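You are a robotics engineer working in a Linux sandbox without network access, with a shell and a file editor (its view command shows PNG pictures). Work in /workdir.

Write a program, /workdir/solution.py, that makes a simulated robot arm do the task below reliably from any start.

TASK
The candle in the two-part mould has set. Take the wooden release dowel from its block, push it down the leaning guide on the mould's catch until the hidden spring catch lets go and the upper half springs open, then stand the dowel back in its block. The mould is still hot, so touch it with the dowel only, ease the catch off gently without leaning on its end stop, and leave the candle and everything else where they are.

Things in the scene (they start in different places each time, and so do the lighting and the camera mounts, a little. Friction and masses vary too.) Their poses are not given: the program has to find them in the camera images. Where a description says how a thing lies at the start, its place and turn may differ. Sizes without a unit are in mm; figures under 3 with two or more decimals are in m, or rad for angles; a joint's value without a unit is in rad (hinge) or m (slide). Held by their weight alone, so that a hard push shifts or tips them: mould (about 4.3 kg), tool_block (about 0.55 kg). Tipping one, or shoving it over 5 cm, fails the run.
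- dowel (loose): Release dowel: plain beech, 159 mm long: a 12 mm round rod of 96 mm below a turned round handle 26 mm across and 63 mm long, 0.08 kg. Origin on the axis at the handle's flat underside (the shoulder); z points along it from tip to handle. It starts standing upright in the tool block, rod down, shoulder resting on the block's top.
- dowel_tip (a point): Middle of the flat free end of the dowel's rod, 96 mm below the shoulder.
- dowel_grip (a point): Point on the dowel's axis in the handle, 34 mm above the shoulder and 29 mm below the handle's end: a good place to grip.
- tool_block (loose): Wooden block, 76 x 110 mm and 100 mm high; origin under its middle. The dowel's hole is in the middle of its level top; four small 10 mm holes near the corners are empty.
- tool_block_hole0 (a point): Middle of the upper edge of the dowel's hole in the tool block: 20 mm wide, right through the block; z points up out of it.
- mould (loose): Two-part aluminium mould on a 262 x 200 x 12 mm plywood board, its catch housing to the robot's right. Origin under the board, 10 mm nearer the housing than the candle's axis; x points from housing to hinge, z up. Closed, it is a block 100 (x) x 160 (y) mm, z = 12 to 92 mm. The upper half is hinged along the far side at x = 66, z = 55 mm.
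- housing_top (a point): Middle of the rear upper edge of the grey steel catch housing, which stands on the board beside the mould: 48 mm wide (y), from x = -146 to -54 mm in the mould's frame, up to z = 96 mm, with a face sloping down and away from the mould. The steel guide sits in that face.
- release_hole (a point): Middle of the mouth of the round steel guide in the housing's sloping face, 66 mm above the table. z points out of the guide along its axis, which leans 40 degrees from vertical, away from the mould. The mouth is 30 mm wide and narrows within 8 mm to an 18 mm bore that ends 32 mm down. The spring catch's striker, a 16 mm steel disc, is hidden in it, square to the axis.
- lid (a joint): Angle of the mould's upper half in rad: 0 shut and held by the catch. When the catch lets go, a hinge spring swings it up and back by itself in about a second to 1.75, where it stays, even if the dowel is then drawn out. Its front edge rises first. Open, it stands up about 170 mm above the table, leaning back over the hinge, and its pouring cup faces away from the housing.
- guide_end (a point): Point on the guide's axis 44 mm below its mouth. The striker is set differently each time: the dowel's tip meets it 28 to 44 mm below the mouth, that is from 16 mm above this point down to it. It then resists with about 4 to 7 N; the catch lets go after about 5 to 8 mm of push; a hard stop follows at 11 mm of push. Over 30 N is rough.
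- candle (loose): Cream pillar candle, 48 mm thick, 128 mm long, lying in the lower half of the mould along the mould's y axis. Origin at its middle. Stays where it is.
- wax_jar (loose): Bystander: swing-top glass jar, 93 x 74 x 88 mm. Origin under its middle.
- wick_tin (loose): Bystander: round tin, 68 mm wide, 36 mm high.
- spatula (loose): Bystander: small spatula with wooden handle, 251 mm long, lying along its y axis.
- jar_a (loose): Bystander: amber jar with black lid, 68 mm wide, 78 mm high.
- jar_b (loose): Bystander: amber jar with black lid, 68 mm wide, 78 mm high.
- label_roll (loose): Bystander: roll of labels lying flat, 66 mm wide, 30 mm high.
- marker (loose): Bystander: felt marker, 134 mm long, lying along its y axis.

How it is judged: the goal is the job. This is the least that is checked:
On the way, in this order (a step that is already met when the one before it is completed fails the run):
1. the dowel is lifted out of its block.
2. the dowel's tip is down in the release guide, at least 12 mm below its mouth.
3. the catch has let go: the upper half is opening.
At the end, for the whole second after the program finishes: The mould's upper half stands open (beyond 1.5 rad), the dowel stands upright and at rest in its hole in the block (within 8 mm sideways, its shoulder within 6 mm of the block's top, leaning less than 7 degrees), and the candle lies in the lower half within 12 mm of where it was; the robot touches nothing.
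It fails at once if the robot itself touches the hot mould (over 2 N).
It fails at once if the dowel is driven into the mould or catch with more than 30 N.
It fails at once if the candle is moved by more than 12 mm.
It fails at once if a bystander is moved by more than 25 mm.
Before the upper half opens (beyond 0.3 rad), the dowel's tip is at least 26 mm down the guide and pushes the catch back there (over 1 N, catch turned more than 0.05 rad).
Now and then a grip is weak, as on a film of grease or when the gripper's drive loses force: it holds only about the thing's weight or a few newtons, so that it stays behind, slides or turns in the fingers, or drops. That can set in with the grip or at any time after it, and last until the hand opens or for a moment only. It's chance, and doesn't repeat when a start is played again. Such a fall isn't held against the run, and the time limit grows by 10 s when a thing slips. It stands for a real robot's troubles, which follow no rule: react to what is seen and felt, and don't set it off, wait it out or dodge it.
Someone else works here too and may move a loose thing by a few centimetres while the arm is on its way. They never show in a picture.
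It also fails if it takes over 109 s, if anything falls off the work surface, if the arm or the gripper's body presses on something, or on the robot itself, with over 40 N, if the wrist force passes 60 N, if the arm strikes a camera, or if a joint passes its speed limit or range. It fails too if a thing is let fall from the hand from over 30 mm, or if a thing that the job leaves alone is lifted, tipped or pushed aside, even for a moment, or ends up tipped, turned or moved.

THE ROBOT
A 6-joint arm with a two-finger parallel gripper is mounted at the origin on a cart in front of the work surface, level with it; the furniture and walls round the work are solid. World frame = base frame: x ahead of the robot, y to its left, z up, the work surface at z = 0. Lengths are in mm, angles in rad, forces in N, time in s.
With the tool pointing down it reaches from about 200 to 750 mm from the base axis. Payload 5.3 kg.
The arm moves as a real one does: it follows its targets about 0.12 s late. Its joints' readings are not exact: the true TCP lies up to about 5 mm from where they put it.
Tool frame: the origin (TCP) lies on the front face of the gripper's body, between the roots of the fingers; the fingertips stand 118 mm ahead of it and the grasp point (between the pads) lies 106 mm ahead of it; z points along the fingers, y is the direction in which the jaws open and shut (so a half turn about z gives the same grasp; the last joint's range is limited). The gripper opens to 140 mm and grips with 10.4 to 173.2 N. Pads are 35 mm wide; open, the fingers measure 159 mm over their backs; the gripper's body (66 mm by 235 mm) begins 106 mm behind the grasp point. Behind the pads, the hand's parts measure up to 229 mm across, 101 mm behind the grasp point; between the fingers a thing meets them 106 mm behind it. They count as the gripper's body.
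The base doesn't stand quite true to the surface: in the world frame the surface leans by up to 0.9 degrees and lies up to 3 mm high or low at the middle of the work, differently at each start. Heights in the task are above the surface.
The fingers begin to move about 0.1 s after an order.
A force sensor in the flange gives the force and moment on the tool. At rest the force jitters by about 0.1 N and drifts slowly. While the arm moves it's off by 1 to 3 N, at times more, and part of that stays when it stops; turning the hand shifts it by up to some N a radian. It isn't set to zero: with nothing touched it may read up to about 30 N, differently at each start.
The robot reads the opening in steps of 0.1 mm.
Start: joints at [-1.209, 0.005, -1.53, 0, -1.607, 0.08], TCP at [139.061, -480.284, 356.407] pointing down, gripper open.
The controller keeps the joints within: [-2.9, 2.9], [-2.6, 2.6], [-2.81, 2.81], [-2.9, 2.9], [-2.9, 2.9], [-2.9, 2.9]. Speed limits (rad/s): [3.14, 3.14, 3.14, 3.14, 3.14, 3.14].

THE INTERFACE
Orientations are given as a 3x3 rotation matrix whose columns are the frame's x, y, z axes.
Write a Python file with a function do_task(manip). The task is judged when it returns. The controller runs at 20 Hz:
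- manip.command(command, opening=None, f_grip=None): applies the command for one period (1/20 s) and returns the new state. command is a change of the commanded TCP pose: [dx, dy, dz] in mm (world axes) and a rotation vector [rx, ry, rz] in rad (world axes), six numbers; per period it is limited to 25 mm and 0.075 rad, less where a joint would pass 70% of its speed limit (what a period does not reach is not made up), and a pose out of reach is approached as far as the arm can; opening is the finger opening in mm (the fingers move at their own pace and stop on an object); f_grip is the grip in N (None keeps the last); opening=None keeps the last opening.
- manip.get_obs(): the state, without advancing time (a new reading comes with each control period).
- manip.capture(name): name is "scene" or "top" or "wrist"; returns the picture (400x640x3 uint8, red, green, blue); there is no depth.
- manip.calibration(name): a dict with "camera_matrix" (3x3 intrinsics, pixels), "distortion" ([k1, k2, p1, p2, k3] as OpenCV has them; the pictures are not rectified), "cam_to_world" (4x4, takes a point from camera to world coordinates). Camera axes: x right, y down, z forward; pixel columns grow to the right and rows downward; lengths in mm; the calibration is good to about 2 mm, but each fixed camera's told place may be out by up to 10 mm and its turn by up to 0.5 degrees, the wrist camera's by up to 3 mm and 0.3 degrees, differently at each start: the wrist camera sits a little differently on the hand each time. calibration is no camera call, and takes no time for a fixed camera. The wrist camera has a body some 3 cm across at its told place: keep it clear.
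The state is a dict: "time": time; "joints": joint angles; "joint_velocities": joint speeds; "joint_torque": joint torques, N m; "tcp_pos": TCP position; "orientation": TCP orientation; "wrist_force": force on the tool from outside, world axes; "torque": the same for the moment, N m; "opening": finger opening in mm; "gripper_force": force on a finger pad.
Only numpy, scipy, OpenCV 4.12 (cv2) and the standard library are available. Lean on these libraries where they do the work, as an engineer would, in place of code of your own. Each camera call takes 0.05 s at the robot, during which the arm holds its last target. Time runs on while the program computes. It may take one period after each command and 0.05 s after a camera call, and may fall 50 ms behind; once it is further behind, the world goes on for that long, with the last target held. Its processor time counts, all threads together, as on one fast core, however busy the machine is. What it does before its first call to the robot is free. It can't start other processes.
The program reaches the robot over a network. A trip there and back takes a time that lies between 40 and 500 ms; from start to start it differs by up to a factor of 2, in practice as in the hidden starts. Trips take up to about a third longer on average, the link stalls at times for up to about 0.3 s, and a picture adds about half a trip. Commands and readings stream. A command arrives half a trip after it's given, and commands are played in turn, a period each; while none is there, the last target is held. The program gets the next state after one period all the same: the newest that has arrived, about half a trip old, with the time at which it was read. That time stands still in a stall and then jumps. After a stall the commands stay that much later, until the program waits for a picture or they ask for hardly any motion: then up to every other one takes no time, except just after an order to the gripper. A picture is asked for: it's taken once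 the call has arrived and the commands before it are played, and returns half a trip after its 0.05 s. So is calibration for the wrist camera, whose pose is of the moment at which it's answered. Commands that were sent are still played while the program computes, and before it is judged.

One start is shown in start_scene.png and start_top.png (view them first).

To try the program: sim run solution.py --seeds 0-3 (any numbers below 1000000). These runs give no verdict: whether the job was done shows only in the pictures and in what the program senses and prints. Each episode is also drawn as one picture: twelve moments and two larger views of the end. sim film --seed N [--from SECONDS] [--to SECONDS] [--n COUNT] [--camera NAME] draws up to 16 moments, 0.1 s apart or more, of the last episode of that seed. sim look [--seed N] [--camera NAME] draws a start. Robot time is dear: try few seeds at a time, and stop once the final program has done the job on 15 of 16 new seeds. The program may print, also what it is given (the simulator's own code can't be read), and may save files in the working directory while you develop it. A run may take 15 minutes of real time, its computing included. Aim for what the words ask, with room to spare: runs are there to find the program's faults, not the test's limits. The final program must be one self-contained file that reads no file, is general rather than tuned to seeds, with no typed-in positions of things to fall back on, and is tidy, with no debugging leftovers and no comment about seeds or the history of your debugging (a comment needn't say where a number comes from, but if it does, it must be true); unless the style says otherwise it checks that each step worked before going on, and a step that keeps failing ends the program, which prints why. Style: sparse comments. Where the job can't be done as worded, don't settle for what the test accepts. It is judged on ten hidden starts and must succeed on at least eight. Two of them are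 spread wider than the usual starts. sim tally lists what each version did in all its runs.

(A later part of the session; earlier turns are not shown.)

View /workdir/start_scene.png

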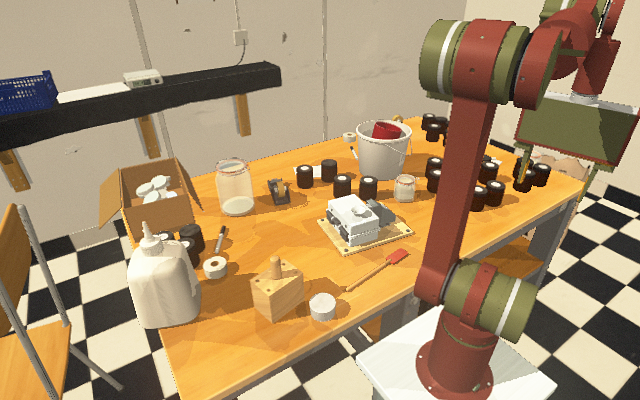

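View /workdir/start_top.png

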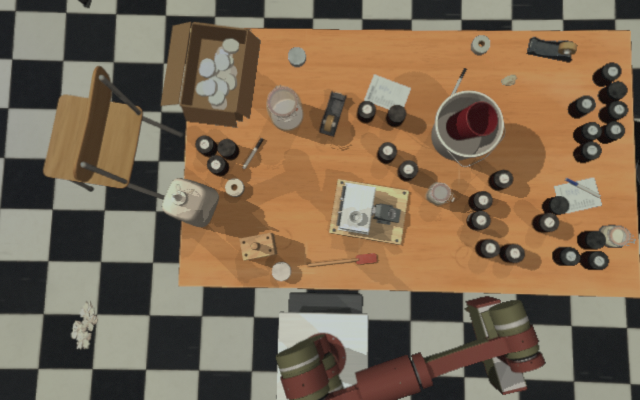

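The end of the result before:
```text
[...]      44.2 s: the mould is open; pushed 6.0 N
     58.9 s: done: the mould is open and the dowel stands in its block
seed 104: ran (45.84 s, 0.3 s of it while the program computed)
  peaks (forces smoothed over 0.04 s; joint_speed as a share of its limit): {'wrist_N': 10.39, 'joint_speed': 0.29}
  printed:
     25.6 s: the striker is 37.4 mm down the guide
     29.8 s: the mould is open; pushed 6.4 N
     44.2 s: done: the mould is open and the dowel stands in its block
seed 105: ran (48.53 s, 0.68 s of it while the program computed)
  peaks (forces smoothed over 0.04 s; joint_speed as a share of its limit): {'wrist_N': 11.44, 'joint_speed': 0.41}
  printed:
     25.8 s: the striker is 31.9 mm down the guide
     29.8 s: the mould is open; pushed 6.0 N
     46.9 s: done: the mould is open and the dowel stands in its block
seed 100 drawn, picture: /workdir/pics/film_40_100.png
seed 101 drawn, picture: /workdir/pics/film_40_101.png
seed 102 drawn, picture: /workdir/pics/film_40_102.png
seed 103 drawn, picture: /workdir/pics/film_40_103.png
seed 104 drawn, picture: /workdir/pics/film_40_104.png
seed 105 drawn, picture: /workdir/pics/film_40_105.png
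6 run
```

```bash
cd /workdir; cat > ends.py <<'E'
import cv2,sys,numpy as np
I=[cv2.putText(cv2.resize(cv2.imread(f)[675:],None,fx=.7,fy=.7,interpolation=cv2.INTER_AREA),f[5:],(5,305),0,.6,(255,255,255)) for f in sys.argv[1:]]
if len(I)%2: I.append(I[0]*0)
cv2.imwrite('m.png',np.vstack([np.hstack(I[i:i+2]) for i in range(0,len(I),2)]))
E
python3 ends.py pics/film_40_*.png; sed -n '1,/^# -* arm/p' solution.py | head -500
```

View /workdir/m.png

```bash
cd /workdir; sed -n '/touch = first_touch/,$p' solution.py
```

```text
"""Release the mould's catch with the dowel and stand the dowel back in its block.

Units are mm, rad, N and s. Poses are 4x4 matrices.
"""
from collections import namedtuple
from itertools import product

import cv2
import numpy as np
from scipy import ndimage
from scipy.spatial.transform import Rotation

X, Y, Z = np.eye(3)
inv, norm = np.linalg.inv, np.linalg.norm

# The dowel's frame has its origin at the grip point, z from tip to handle.
ROD_R, HANDLE_R = 6.0, 13.0
TIP_Z, SHOULDER_Z, END_Z = -130.0, -34.0, 29.0
ROD_LENGTH = SHOULDER_Z - TIP_Z

BLOCK_X, BLOCK_Y, BLOCK_TOP = 38.0, 55.0, 100.0
BLOCK_BOX = ((-BLOCK_X, -BLOCK_Y, 0), (BLOCK_X, BLOCK_Y, BLOCK_TOP))
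SEAT_Z = BLOCK_TOP - SHOULDER_Z
BLOCK_HOLES = [(x, y) for x in (-22.0, 22.0) for y in (-42.0, 42.0)]

BOARD_SCREWS = [(x, y) for x in (-150.0, 82.0) for y in (-88.0, 88.0)]
GUIDE_LEAN = np.radians(40)
MOUTH = np.array([-114.0, 0.0, 66.0])
MOULD_BOXES = [((-166, -100, 0), (96, 100, 13)), ((-40, -80, 0), (75, 80, 76)),
               ((-146, -24, 0), (-122, 24, 60)), ((-122, -24, 0), (-98, 24, 80)),
               ((-98, -24, 0), (-40, 24, 98))]
SHUT_LID_BOXES = [((-42, -80, 50), (66, 80, 94)), ((-15, 10, 90), (35, 60, 118))]
OPEN_LID_BOXES = [((60, -80, 50), (124, 80, 164)), ((80, -25, 150), (126, 25, 176)),
                  ((105, 10, 70), (145, 60, 130))]

GRASP_Z = 106.0


# ---------------------------------------------------------------- geometry

def pose(pos=(0, 0, 0), rotvec=(0, 0, 0)):
    T = np.eye(4)
    T[:3, :3] = Rotation.from_rotvec(rotvec).as_matrix()
    T[:3, 3] = pos
    return T


def turn(rotvec):
    return pose(rotvec=rotvec)


def raised(T, height):
    return pose(height * Z) @ T


def distance(A, B):
    return norm(A[:3, 3] - B[:3, 3])


def apply(T, points):
    return np.asarray(points) @ T[:3, :3].T + T[:3, 3]


def rotvec_of(R):
    return Rotation.from_matrix(R[:3, :3]).as_rotvec()


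def angle_between(A, B):
    return norm(rotvec_of(inv(A) @ B))


def heading(v):
    return np.arctan2(v[1], v[0])


def wrap(angle):
    return (angle + np.pi) % (2 * np.pi) - np.pi


def span(half, step):
    n = int(round(half / step))
    return np.arange(-n, n + 1) * step


def grid(a, half_a, b, half_b, step):
    return (span(half_a, step)[:, None, None] * a + span(half_b, step)[:, None] * b).reshape(-1, 3)


def leaning(pos, yaw, lean):
    """Dowel pose whose tip points towards yaw, lean away from straight down."""
    return pose(pos, yaw * Z) @ turn(-lean * Y)


def levelled(dowel):
    return leaning(dowel[:3, 3], heading(-dowel[:, 2]), np.arccos(dowel[2, 2]))


def clearance(points, boxes):
    """Least distance from the points to the boxes, negative inside one."""
    least = np.inf
    for low, high in boxes:
        out = np.maximum(low - points, points - high)
        least = min(least, (norm(np.maximum(out, 0), axis=1) + np.minimum(out.max(axis=1), 0)).min())
    return least


def way_round_mould(start, end):
    """Shortest route between two points in the mould's plane that keeps off its halves."""
    halves = [((-45, -80), (140, 80))]
    near, far = (-100, 145), (185, 145)

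    def cost(route):
        points = np.vstack([np.linspace(a, b, 30) for a, b in zip(route, route[1:])])
        return norm(np.diff(route, axis=0), axis=1).sum() + 50 * max(50 - clearance(points, halves), 0)

    return min((np.array([start, *via, end]) for via in
                ([], [near], [far], [near, far], [far, near])), key=cost)


GUIDE = pose(MOUTH, -GUIDE_LEAN * Y)


# ---------------------------------------------------------------- edge models
# A model maps the camera's place in the thing's frame to rows of (point, tangent).

def line(a, b, step):
    a, b = np.array(a, float), np.array(b, float)
    n = max(2, int(norm(b - a) / step))
    points = a + np.outer((np.arange(n) + 0.5) / n, b - a)
    return np.c_[points, np.tile((b - a) / norm(b - a), (n, 1))]


def polyline(corners, step):
    return np.vstack([line(a, b, step) for a, b in zip(corners, corners[1:])])


def rectangle(x0, x1, y, z, step):
    return polyline([(x0, -y, z), (x1, -y, z), (x1, y, z), (x0, y, z), (x0, -y, z)], step)


def ring(T, radius, n):
    a = np.arange(n) * 2 * np.pi / n
    radial = np.c_[np.cos(a), np.sin(a), np.zeros(n)]
    return np.c_[apply(T, radius * radial), np.cross(Z, radial) @ T[:3, :3].T]


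def mould_edges(eye):
    face = [(-72, 24, 96), (-146, 24, 34), (-146, -24, 34), (-72, -24, 96)]
    board = [(-45, 100, 12), (-166, 100, 12), (-166, -100, 12), (-45, -100, 12)]
    screws = [ring(pose((x, y, 14)), 6.3, 14) for x, y in BOARD_SCREWS[:2]]
    return np.vstack([polyline(face, 4), polyline(board, 8), ring(GUIDE, 17.0, 40), *screws])


def block_edges(eye):
    parts = [rectangle(-BLOCK_X, BLOCK_X, BLOCK_Y, BLOCK_TOP, 5)]
    parts += [ring(pose((x, y, BLOCK_TOP)), 5.0, 12) for x, y in BLOCK_HOLES]
    feet = np.array([(1, -1, 0), (1, 1, 0), (-1, 1, 0), (-1, -1, 0)]) * (BLOCK_X, BLOCK_Y, 0)
    facing = [(eye - foot) @ side > 0 for foot, side in zip(feet, (X, Y, -X, -Y))]
    for i, foot in enumerate(feet):
        if facing[i]:
            parts.append(line(foot, feet[(i + 1) % 4], 10))
        if facing[i] or facing[i - 1]:
            parts.append(line(foot, foot + BLOCK_TOP * Z, 8))
    return np.vstack(parts)


def hole_edges(eye):
    return ring(pose(BLOCK_TOP * Z), 10.0, 20)


def empty_block_edges(eye):
    return np.vstack([block_edges(eye), hole_edges(eye)])


def cylinder_sides(eye, radius, z0, z1):
    graze = np.arccos(radius / max(norm(eye[:2]), radius + 1))
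    sides = [radius * np.array([np.cos(a), np.sin(a), 0])
             for a in (heading(eye) - graze, heading(eye) + graze)]
    return np.vstack([line(side + z0 * Z, side + z1 * Z, 4) for side in sides])


def cylinder_end(eye, radius, z, outward, fillet):
    """Silhouette of the rounded end that faces up (outward = 1) or down (-1) the z axis."""
    z -= outward * fillet
    a = heading(eye) + np.linspace(-1.2, 1.2, 31) + (np.pi if (eye[2] - z) * outward > 0 else 0)
    radial = np.c_[np.cos(a), np.sin(a), np.zeros(len(a))]
    centres = (radius - fillet) * radial + z * Z
    tangents = np.cross(Z, radial)
    normals = np.cross(tangents, eye - centres)
    normals *= outward * np.sign(normals[:, 2:]) / norm(normals, axis=1, keepdims=True)
    return np.c_[centres + fillet * normals, tangents]


def handle_edges(eye):
    return np.vstack([cylinder_sides(eye, 12.4, SHOULDER_Z + 8, END_Z - 7),
                      cylinder_end(eye, 12.4, END_Z, 1, 7.0),
                      cylinder_end(eye, HANDLE_R, SHOULDER_Z, -1, 3.5)])


def tip_edges(eye):
    return cylinder_end(eye, ROD_R, TIP_Z, -1, 1.5)


def dowel_edges(eye):
    rod = cylinder_sides(eye, ROD_R, TIP_Z + 2, SHOULDER_Z - 12)
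    return np.vstack([handle_edges(eye), rod, tip_edges(eye)])


def guided_dowel_edges(eye):
    """What shows of a dowel whose tip is in the guide; the long sides count for more than the ends."""
    return np.vstack([handle_edges(eye)[::3], cylinder_sides(eye, 12.4, SHOULDER_Z + 8, END_Z - 7),
                      cylinder_sides(eye, ROD_R, TIP_Z + 40, SHOULDER_Z - 6)])


def fallen_dowel_edges(eye):
    return np.vstack([guided_dowel_edges(eye), cylinder_sides(eye, ROD_R, TIP_Z + 2, TIP_Z + 40),
                      tip_edges(eye)[::4]])


def dowel_hulls(T):
    return [np.vstack([ring(T @ pose(z * Z), r, 12)[:, :3] for z in ends])
            for r, ends in ((ROD_R, (TIP_Z, SHOULDER_Z)), (HANDLE_R, (SHOULDER_Z, END_Z)))]


def hand_hulls(tool, opening):
    """Corner points of the gripper's body and of its fingers."""
    gap = opening / 2
    hulls = [[(x, y, z) for x in (-33, 33) for y in (-118, 118) for z in (-30, -12)]]
    for s in (-1, 1):
        hulls.append([(x, s * (gap + y), z) for x in (-18, 18)
                      for y, z in ((0, 118), (10, 118), (0, 10), (22, 10))])
        hulls.append([(x, s * (gap + y), z) for x in (-28, 28) for y in (3, 70) for z in (0, 10)])
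    return [apply(tool, h) for h in hulls]


# ---------------------------------------------------------------- vision

Fit = namedtuple("Fit", "score pose")


def edge_directions(image, floor):
    """Edge strength (0 to 1) and doubled edge angle as a complex map, alike in light and shade."""
    r, g, b = cv2.split(cv2.log(cv2.GaussianBlur(image, (0, 0), 0.8) + 12))
    xx = yy = xy = 0
    for channel in ((r + g + b) / 3, 1.2 * (r - b), 1.5 * (r - g)):
        gx = cv2.Sobel(channel, cv2.CV_32F, 1, 0, scale=1 / 8)
        gy = cv2.Sobel(channel, cv2.CV_32F, 0, 1, scale=1 / 8)
        xx, yy, xy = xx + gx * gx, yy + gy * gy, xy + gx * gy
    total = xx + yy + floor ** 2
    return cv2.merge([(xx - yy) / total, 2 * xy / total])


def doubled(normals):
    return np.c_[normals[:, 0] ** 2 - normals[:, 1] ** 2, 2 * normals.prod(axis=1)]


def sample(image, pixels):
    pixels = np.float32(pixels)
    return cv2.remap(image, pixels[..., 0], pixels[..., 1], cv2.INTER_LINEAR)


class View:
    """An undistorted picture with its camera's pose."""

    def __init__(self, picture, calibration, camera=None):
        self.K = np.array(calibration["camera_matrix"], float)
        self.camera = np.array(calibration["cam_to_world"], float) if camera is None else camera
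        maps = cv2.initUndistortRectifyMap(self.K, np.array(calibration["distortion"], float), None,
                                           self.K, picture.shape[1::-1], cv2.CV_32FC1)
        self.image = cv2.remap(np.float32(picture), *maps, cv2.INTER_LINEAR,
                               borderMode=cv2.BORDER_REPLICATE)
        self.all_edges = edge_directions(self.image, 0.018)
        self.hide([])

    def hide(self, hulls):
        """Ignore what lies behind these convex bodies."""
        mask = np.pad(np.ones(np.subtract(self.image.shape[:2], 2), np.uint8), 1)
        for hull in hulls:
            cv2.fillConvexPoly(mask, cv2.convexHull(np.int32(self.project(hull))), 0)
        self.visible = np.float32(cv2.erode(mask, np.ones((7, 7), np.uint8)))
        self.edges = self.all_edges * self.visible[..., None]
        return self

    def project(self, points):
        p = apply(inv(self.camera), points) @ self.K.T
        return p[..., :2] / np.maximum(p[..., 2:], 1)

    def outline(self, model, T):
        """The model's points in its own frame, their pixels and their normals in the picture."""
        rows = model(apply(inv(T), self.camera[:3, 3]))
        pixels = self.project(apply(T, rows[:, :3]))
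        along = self.project(apply(T, rows[:, :3] + 0.1 * rows[:, 3:])) - pixels
        normals = along[:, ::-1] * (1, -1) / (norm(along, axis=1, keepdims=True) + 1e-9)
        return rows[:, :3], pixels, normals

    def score(self, model, T):
        _, pixels, normals = self.outline(model, T)
        seen = max(sample(self.visible, pixels[None]).sum(), 0.7 * len(pixels))
        return float((sample(self.edges, pixels[None])[0] * doubled(normals)).sum() / seen)

    def scan(self, model, T, shifts, turns):
        """Rough scores for every turn and shift of T in its own frame."""
        edges = cv2.GaussianBlur(self.edges, (0, 0), 1.2)
        to_picture = self.K @ inv(self.camera)[:3]
        moves = np.float32(shifts @ (to_picture @ T)[:, :3].T)
        scores = []
        for rotvec in turns:
            turned = T @ turn(rotvec)
            points, _, normals = self.outline(model, turned)
            base = np.float32(apply(to_picture @ turned, points[::2]))
            u, v, w = (moves[:, k, None] + base[:, k] for k in range(3))
            found = cv2.remap(edges, u / w, v / w, cv2.INTER_NEAREST).reshape(len(moves), -1)
            scores.append(found @ np.float32(doubled(normals[::2])).ravel() / len(base))
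        return np.array(scores)

    def equations(self, model, T, reach):
        """For each outline point: how the pose moves it, how far off its edge is, and a weight."""
        points, pixels, normals = self.outline(model, T)
        world = apply(T, points)
        slopes = np.stack([((self.project(world + 0.1 * axis) - pixels) * normals).sum(1) / 0.1
                           for axis in T[:3, :3].T], axis=1)
        return np.c_[slopes, np.cross(points, slopes)], *self.edge_offsets(pixels, normals, reach)

    def edge_offsets(self, pixels, normals, reach):
        steps = span(reach + 1.5, 0.5)
        across = pixels[:, None] + steps[:, None] * normals[:, None]
        along = (normals[:, ::-1] * (1, -1))[:, None]
        profile = sum(sample(self.image, across + k * along) for k in (-1, 0, 1)) / 3
        slope = norm(profile[:, 3:] - profile[:, :-3], axis=2)
        slope /= profile.mean(axis=(1, 2))[:, None] + 12
        places = steps[1:-4] + 0.75
        left, mid, right = slope[:, :-2], slope[:, 1:-1], slope[:, 2:]
        strength = mid ** 2 / (mid ** 2 + 0.1 ** 2) * ((mid >= left) & (mid > right))
        best = np.arange(len(pixels)), (strength * np.exp(-0.5 * (places / reach) ** 2)).argmax(1)
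        nudge = (right - left)[best] / np.maximum((2 * mid - left - right)[best], 1e-6)
        return (places[best[1]] + 0.25 * np.clip(nudge, -1, 1),
                strength[best] * sample(self.visible, pixels[None])[0])


def refine(views, model, start, doubt):
    """Pull the outline on to nearby edges; doubt is that of start's three shifts and three turns."""
    twist, stiffness = np.zeros(6), np.diag(2 / np.square(doubt))
    T = start
    for reach in (5, 4, 3, 2.5, 2, 2):
        J, offsets, weights = map(np.concatenate, zip(*(v.equations(model, T, reach) for v in views)))
        step = np.zeros(6)
        for _ in range(4):
            weighted = J.T * weights / (1 + ((offsets - J @ step) / (0.25 * reach)) ** 2)
            step = np.linalg.solve(weighted @ J + stiffness, weighted @ offsets - stiffness @ twist)
        twist += step
        T = start @ pose(twist[:3], twist[3:])
    return T


def locate(views, model, guess, shifts, turns, doubt, keep=3):
    """Best fit of the model among the shifts and turns of a guess."""
    rough = sum(view.scan(model, guess, shifts, turns) for view in views)
    starts = [guess]
    for _ in range(keep):
        i, j = np.unravel_index(rough.argmax(), rough.shape)
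        starts.append(guess @ pose(shifts[j], turns[i]))
        rough[np.ix_(norm(turns - turns[i], axis=1) < 0.12, norm(shifts - shifts[j], axis=1) < 6)] = -9
    poses = [refine(views, model, start, doubt) for start in starts]
    return best_fit(Fit(np.mean([view.score(model, T) for view in views]), T) for T in poses)


def best_fit(fits):
    return max(fits, key=lambda fit: fit.score)


def locate_standing(view, model, guess, least):
    """Pose of a thing that stands on the table and may have been moved, or None."""
    level = pose(guess[:3, 3], heading(guess[:, 0]) * Z)
    for shift, twist, enough in ((10, 0.08, 0.7), (80, 0.5, least)):
        fit = locate([view], model, level, grid(X, shift, Y, shift, 2.5),
                     np.outer(span(twist, 0.04), Z), (5, 5, 5, 0.005, 0.005, 0.05))
        if fit.score > enough:
            return fit.pose
    return None


def locate_loose_dowel(views, guesses, model):
    """Pose of a fallen dowel from two pictures, or None: the first finds it, both give its depth."""
    fits = []
    for guess in guesses:
        fits.append(locate(views[:1], model, guess, grid(Y, 40, Z, 40, 2),
                           np.outer(span(0.24, 0.03), X), (10, 5, 5, 0.05, 0.1, 0.001), keep=2))
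        if fits[-1].score > 0.72:
            break
    deep = []
    for _, T in sorted(fits, key=lambda fit: -fit.score)[:3]:
        eye = apply(inv(T), views[0].camera[:3, 3])
        deep.append(locate(views, model, T, grid(2 * eye / norm(eye), 24, Z, 8, 2),
                           np.outer(span(0.4, 0.04), np.cross(Z, eye) / norm(eye[:2])),
                           (5, 5, 5, 0.05, 0.05, 0.001), keep=2))
    fit = best_fit(deep)
    return levelled(fit.pose) if fit.score > 0.5 else None


class Plan:
    """The top picture redrawn to scale at one height, over the ground that the arm can reach."""
    CELL = 3.0

    def __init__(self, view, height):
        xs, ys = np.arange(120, 900, self.CELL), span(690, self.CELL)
        self.points = np.stack(np.meshgrid(xs, ys, [height], indexing="ij"), axis=-1)[:, :, 0]
        self.image = sample(view.image, view.project(self.points))
        self.edges = edge_directions(self.image, 0.03)
        log = np.log(self.image + 8)
        warmth = log[..., 0] - log[..., 2]
        grey, table = np.percentile(warmth, (5, 70))
        self.wood = np.float32(np.clip(((warmth - grey) / (table - grey) - 0.22) / 0.2, 0, 1))
        red = cv2.GaussianBlur(log[..., 0], (0, 0), 0.6)
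        around = [np.roll(red, s, (0, 1)) for s in
                  ((3, 0), (-3, 0), (0, 3), (0, -3), (2, 2), (2, -2), (-2, 2), (-2, -2))]
        spots = np.clip((np.sort(around, axis=0)[2] - red) / 0.3, 0, 1)
        self.spots = cv2.GaussianBlur(cv2.dilate(spots, np.ones((3, 3))), (0, 0), 0.7)

    def count_over_things(self, points):
        """How many of the points lie over something other than bare wood."""
        cells = (points[:, :2] - self.points[0, 0, :2]) / self.CELL
        return np.sum(ndimage.map_coordinates(self.wood, cells.T, order=1) < 0.5)

    def match(self, outline, terms, yaws, keep):
        """Best poses of a flat pattern: an outline, and terms of (map, points, weight)."""
        pad = 70
        rows, cols = self.wood.shape
        maps = [np.pad(m, pad) for m in [*cv2.split(self.edges), *(t[0] for t in terms)]]
        scores = np.zeros((len(yaws), rows, cols), np.float32)
        for total, yaw in zip(scores, yaws):
            R = turn(yaw * Z)[:2, :2]
            facing = doubled(np.cross(outline[:, 3:], Z)[:, :2] @ R[::-1].T) / len(outline)
            taps = [(outline[:, :2], w) for w in facing.T]
            taps += [(np.array(p)[:, :2], np.full(len(p), w / len(p))) for _, p, w in terms]
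            for image, (points, weights) in zip(maps, taps):
                for (i, j), w in zip(np.rint(points @ R.T / self.CELL).astype(int) + pad, weights):
                    cv2.scaleAdd(image[i:i + rows, j:j + cols], w, total, total)
        best = scores.max(axis=0)
        peaks = np.argwhere(best == ndimage.maximum_filter(best, 21))
        peaks = peaks[np.argsort(-best[tuple(peaks.T)])[:keep]]
        return [pose(self.points[i, j] * (1, 1, 0), yaws[scores[:, i, j].argmax()] * Z)
                for i, j in peaks]


def guess_blocks(view):
    plan = Plan(view, BLOCK_TOP)
    terms = [(plan.spots, BLOCK_HOLES, 1.0), (plan.wood, grid(X, 28, 1.6 * Y, 28, 14), 1.5)]
    return plan.match(rectangle(-BLOCK_X, BLOCK_X, BLOCK_Y, 0, 12), terms,
                      np.arange(0, np.pi, 0.08), keep=3)


def guess_mould(view):
    plan = Plan(view, 12)
    metal = np.vstack([grid(X, 30, Y, 60, 30) + 10 * X, line((-135, 0, 0), (-60, 0, 0), 9)[:, :3]])
    bare_board = [(x, y) for x in (-135, -105, -75) for y in (-85, -60, 60, 85)]
    terms = [(plan.spots, BOARD_SCREWS, 0.7), (1 - plan.wood, metal, 1.5),
             (plan.wood, bare_board, 0.7)]
    return plan.match(rectangle(-166, 96, 100, 0, 25), terms, np.pi / 2 + span(1.1, 0.04), keep=1)[0]


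def guess_fallen_dowels(before, after):
    """Places of dowel-shaped changes between two top pictures; x points to the tip."""
    before, after = Plan(before, HANDLE_R), Plan(after, HANDLE_R)
    change = np.log((after.image + 12) / (before.image + 12))
    change = norm(change - np.median(change, axis=(0, 1)), axis=2)
    changed = np.float32(np.clip((change - 0.05) / 0.1, 0, 1))
    body = np.vstack([grid(X, 27, Y, 9, 9), line((36, 0, 0), (126, 0, 0), 6)[:, :3]])
    beside = rectangle(-60, 160, 42, 0, 30)
    outline = np.vstack([line((a, s * r, 0), (b, s * r, 0), 12) for s in (-1, 1)
                         for a, b, r in ((-29, 34, HANDLE_R), (34, 130, ROD_R))])
    terms = [(changed, body, 3.0), (changed, beside, -2.0), (after.wood, body[::3], 1.0)]
    return after.match(outline, terms, np.arange(0, 2 * np.pi, 0.1), keep=3)


def lid_has_opened(before, after, mould):
    """Seen from the top, the open half covers a strip of wood behind the hinge with metal."""
    before, after = Plan(before, 160), Plan(after, 160)
    x, y, _ = np.moveaxis(apply(inv(mould), after.points), -1, 0)
    covered = (before.wood - after.wood > 0.5) & (abs(x - 105) < 60) & (abs(y) < 110)
    return covered.sum() * Plan.CELL ** 2 > 3500


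# ---------------------------------------------------------------- arm
```

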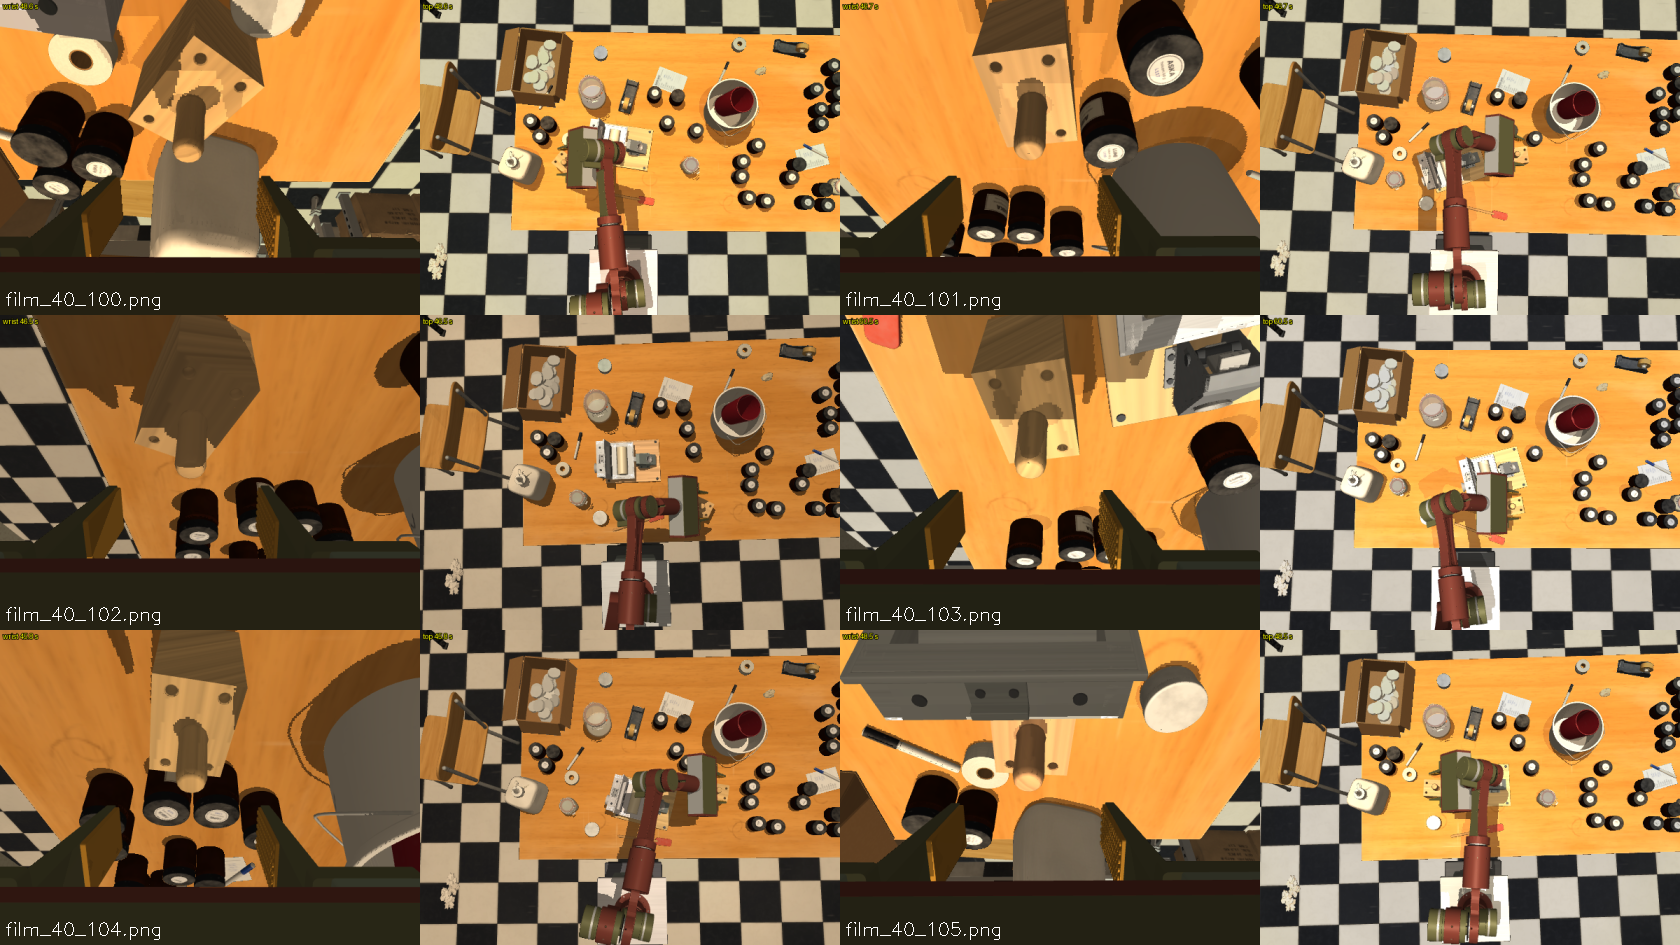

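```text
            touch = first_touch(depths, loads)
            if touch is not None:
                self.say(f"the striker is {touch:.1f} mm down the guide")
                for extra in (0.0, 0.0, 0.7, 1.4):
                    eased = arm.move(self.in_guide(touch + CATCH_PUSH + extra), speed=3,
                                     stop=lambda: overloaded(11))
                    if not eased:
                        break
                    arm.hold(0.3)
                    if opened() or arm.faltered:
                        break
            arm.move(self.in_guide(-18), speed=45)
        except Lost:
            arm.hold(1.0)
            opened()
            raise
        self.say(f"the mould is {'open' if opened() else 'still shut'}; pushed {max(loads):.1f} N")

    # Putting the dowel back

    def aim_at_block(self):
        """Bring the tip over the hole; returns the hand pose that would seat the dowel."""
        arm = self.arm
        if norm((self.tip(arm.target) - self.block[:3, 3])[:2]) > 40:
            self.carry(self.beside_block())
        found = False
        for _ in range(7):
            view = self.look_past_dowel()
            found = self.see_block(view, empty_block_edges) or found
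            self.see_grip(view)
            ready = self.over_block(CLEAR_LIFT)
            error = self.tip(ready) - self.tip(arm.hand)
            if not found:
                goal = self.beside_block(further=40)
            elif self.tip_in_doubt:
                goal, self.tip_in_doubt = self.beside_block(further=-30), False
            elif norm(error) > 14 or distance(ready, arm.hand) > 18:
                goal = ready
            else:
                return raised(ready, -CLEAR_LIFT)
            arm.move(raised(arm.target, max(error[2], 0)), goal, speed=150)
        raise Failure("the tip could not be lined up with the block's hole")

    def lower_into_block(self, seated):
        """Feel the tip into the hole and the shoulder down on to the block; False if it is held up."""
        arm = self.arm
        arm.move(raised(seated, ROD_LENGTH + 7), speed=50)
        blocked = arm.force_over(4.5)
        if not arm.move(raised(seated, ROD_LENGTH - 13), speed=10, stop=blocked):
            arm.hold(0.7)
            if blocked():
                return False
        fingers = apply(inv(self.block) @ seated, arm.surface(2 * HANDLE_R))[:, 2].min()
        seated = raised(seated, max(BLOCK_TOP - fingers, 0))  # after a slip they may land first
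        jammed = arm.force_over(10)
        if not arm.move(raised(seated, 4), speed=60,
                        stop=lambda: jammed() or (arm.faltered and arm.grips_firmly)):
            arm.move(arm.hand, speed=100)
            arm.hold(0.6)
            arm.move(raised(seated, 4), speed=15, stop=arm.force_over(6))
        arm.hold(0.3)
        arm.move(raised(seated, -5), speed=4, stop=arm.force_over(2))
        return distance(arm.hand, seated) < 12

    def stand_in_block(self):
        arm = self.arm
        for aside in (0, -5, 5, 0, -10, 10):  # the tip's distance from the camera is the least certain
            seated = self.aim_at_block()
            seated = pose(aside * (seated @ self.grip)[:3, 0]) @ seated
            if self.lower_into_block(seated):
                arm.move(raised(arm.target, 1.5), speed=20)
                arm.set_fingers(WIDE_OPEN)
                self.grip = SLANTED_GRIP
                return
            self.say("the dowel did not go into its hole")
            self.tip_in_doubt = aside == 5
            arm.move(raised(seated, CLEAR_LIFT), speed=70)
        raise Failure("the dowel could not be put into its hole")

    # Recovering a fallen dowel

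    def recover(self):
        """Get the dowel back into its block from wherever it has ended up."""
        arm = self.arm
        tip = self.tip(arm.hand)
        self.grip = SLANTED_GRIP
        arm.move(raised(arm.target, max(190 - arm.target[2, 3], 0)))
        arm.step(arm.target, WIDE_OPEN)
        if norm(tip[:2] - self.block[:2, 3]) < 80:
            self.travel(self.over_block(100, back=55))
            if self.see_standing_dowel() is not None:
                return
        dowel = self.find_in_guide() if norm(tip - apply(self.mould @ GUIDE, -15 * Z)) < 45 else None
        if dowel is not None:
            self.pick_up(dowel, guided_dowel_edges, Plan(self.first_view, CLUTTER_HEIGHT / 2))
            arm.move(pose(60 * dowel[:3, 2]) @ arm.target, speed=40)
        else:
            dowel, clutter = self.find_on_table()
            self.pick_up(dowel, fallen_dowel_edges, clutter)
        arm.move(raised(arm.target, SEAT_Z + CARRY_LIFT - arm.target[2, 3]), speed=180)
        self.stand_in_block()

    def look_twice(self, spot, yaw):
        """Two pictures of a spot from above, side by side."""
        yaw = heading(spot) + np.clip(wrap(yaw - heading(spot)), -2.4, 2.4)
        hands = [pose((*spot[:2], 205), yaw * Z) @ pose((-10, y, 0)) @ FLIP for y in (-20, 65)]
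        self.travel(hands[0])
        first = self.arm.look()
        self.arm.move(hands[1])
        return [first, self.arm.look()]

    def find_in_guide(self):
        drooping = self.mould @ GUIDE @ pose(-20 * Z, -0.22 * Y) @ pose(115 * Z)
        views = self.look_twice(apply(drooping, -20 * Z), heading(self.mould[:, 0]))
        dowel = locate_loose_dowel(views, [drooping], guided_dowel_edges)
        return dowel if dowel is not None and distance(dowel, drooping) < 40 else None

    def find_on_table(self):
        """The fallen dowel's pose, and a map of what lies round it."""
        arm = self.arm
        self.travel(arm.home)  # the arm and its shadow then lie as in the first picture
        arm.hold(0.2)
        top = arm.look_from_top()
        for spot in guess_fallen_dowels(self.first_view, top):
            middle, yaw = apply(spot, 45 * X) + self.block[2, 3] * Z, heading(spot[:, 0])
            guesses = [leaning(middle + height * Z, a, np.pi / 2 + slope) @ pose(45 * Z)
                       for a in (yaw, yaw + np.pi) for height, slope in RESTING_POSES]
            views = self.look_twice(middle, yaw)
            dowel = locate_loose_dowel(views, guesses, fallen_dowel_edges)
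            if dowel is not None:
                if distance(dowel, self.mould) < 330:
                    self.see_mould(views[0])
                dowel = raised(dowel, max(self.block[2, 3] + HANDLE_R - dowel[2, 3], 0))
                top.camera[:2, 3] += (apply(dowel, -45 * Z) - middle)[:2]
                return dowel, Plan(top, CLUTTER_HEIGHT / 2)
        raise Failure("the fallen dowel was not found")

    def plan_pick(self, dowel, clutter):
        """A slanted grip on a fallen dowel, clear of its surroundings: (hand, dowel once gripped)."""
        surface = self.arm.surface(NARROW_OPEN)
        floor = np.clip(dowel[2, 3] - HANDLE_R, self.block[2, 3], self.block[2, 3] + 5)
        options = np.array(list(product((0, -0.15, 0.15, 0.3, 0.45), span(0.4, 0.2), span(0.4, 0.2),
                                        (0, 9, 12), span(5, 5), (0, -8, 12))))
        awkwardness = abs(options) @ (3, 3, 8, 0.06, 0.05, 0.05)

        def is_clear(hand):
            return (self.hand_clearance(hand, NARROW_OPEN) > 4 and strain(hand) == 0
                    and clearance(apply(inv(self.block) @ hand, surface), [BLOCK_BOX]) > 4)

        least, best = np.inf, None
        for i in np.argsort(awkwardness):
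            if awkwardness[i] >= least:
                break
            slant, roll, skew, *offset = options[i]
            gripped = dowel @ turn(skew * X) @ turn(roll * Z)  # the closing jaws take out the skew
            hand = gripped @ pose(offset, (0.85 + slant) * Y) @ FLIP
            points = apply(hand, surface)
            if points[:, 2].min() < floor + 3:
                continue
            cost = awkwardness[i] + clutter.count_over_things(points[points[:, 2] < floor + 40]) \
                + 0.2 * clutter.count_over_things(points[points[:, 2] < floor + CLUTTER_HEIGHT + 6])
            if cost < least and all(is_clear(raised(hand, h)) for h in (0, 25, 50, 90)):
                least, best = cost, (hand, gripped)
        if best is None:
            raise Failure("the fallen dowel lies where the fingers cannot safely get at it")
        return best

    def pick_up(self, dowel, model, clutter):
        arm = self.arm
        hand, gripped = self.plan_pick(dowel, clutter)
        arm.step(arm.target, NARROW_OPEN)
        self.travel(raised(hand, 50))
        fit = locate([arm.look()], model, dowel, grid(Y, 30, Z, 9, 1.5),
                     np.outer(span(0.24, 0.03), X), (0.5, 4, 2, 0.03, 0.01, 0.001))
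        if fit.score > 0.45 and distance(fit.pose, dowel) > 9:
            hand, gripped = self.plan_pick(levelled(fit.pose), clutter)
        elif fit.score > 0.45:
            hand, gripped = (pose((fit.pose - dowel)[:3, 3]) @ T for T in (hand, gripped))
        arm.move(raised(hand, 42), speed=80)
        touched = arm.force_over(3.5)
        if not (arm.move(raised(hand, 7), speed=18, stop=touched)
                and arm.move(hand, speed=5, stop=touched)):
            arm.move(raised(arm.hand, 2), speed=100)
        arm.hold(0.6)
        self.close_on(gripped)

    def run(self):
        arm = self.arm
        self.find_block()
        lost = False
        for _ in range(MAX_ROUNDS):
            try:
                if lost:
                    self.recover()
                    lost = False
                if not self.lid_open and self.pushes < MAX_PUSHES:
                    self.take_from_block()
                    self.release_catch()
                    self.stand_in_block()
                if self.lid_open or self.pushes == MAX_PUSHES:
                    arm.move(raised(arm.target, 55), self.over_block(70), speed=150)
                    if self.see_standing_dowel() is None:
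                        raise Lost
                    break
            except Lost:
                self.say("the dowel is not where it should be")
                lost = True
        if lost or not self.lid_open:
            raise Failure("the dowel keeps getting lost" if lost else "the catch does not let go")


def do_task(manip):
    job = Job(manip)
    try:
        job.run()
        job.say("done: the mould is open and the dowel stands in its block")
    except Failure as reason:
        job.say(f"giving up: {reason}")
```

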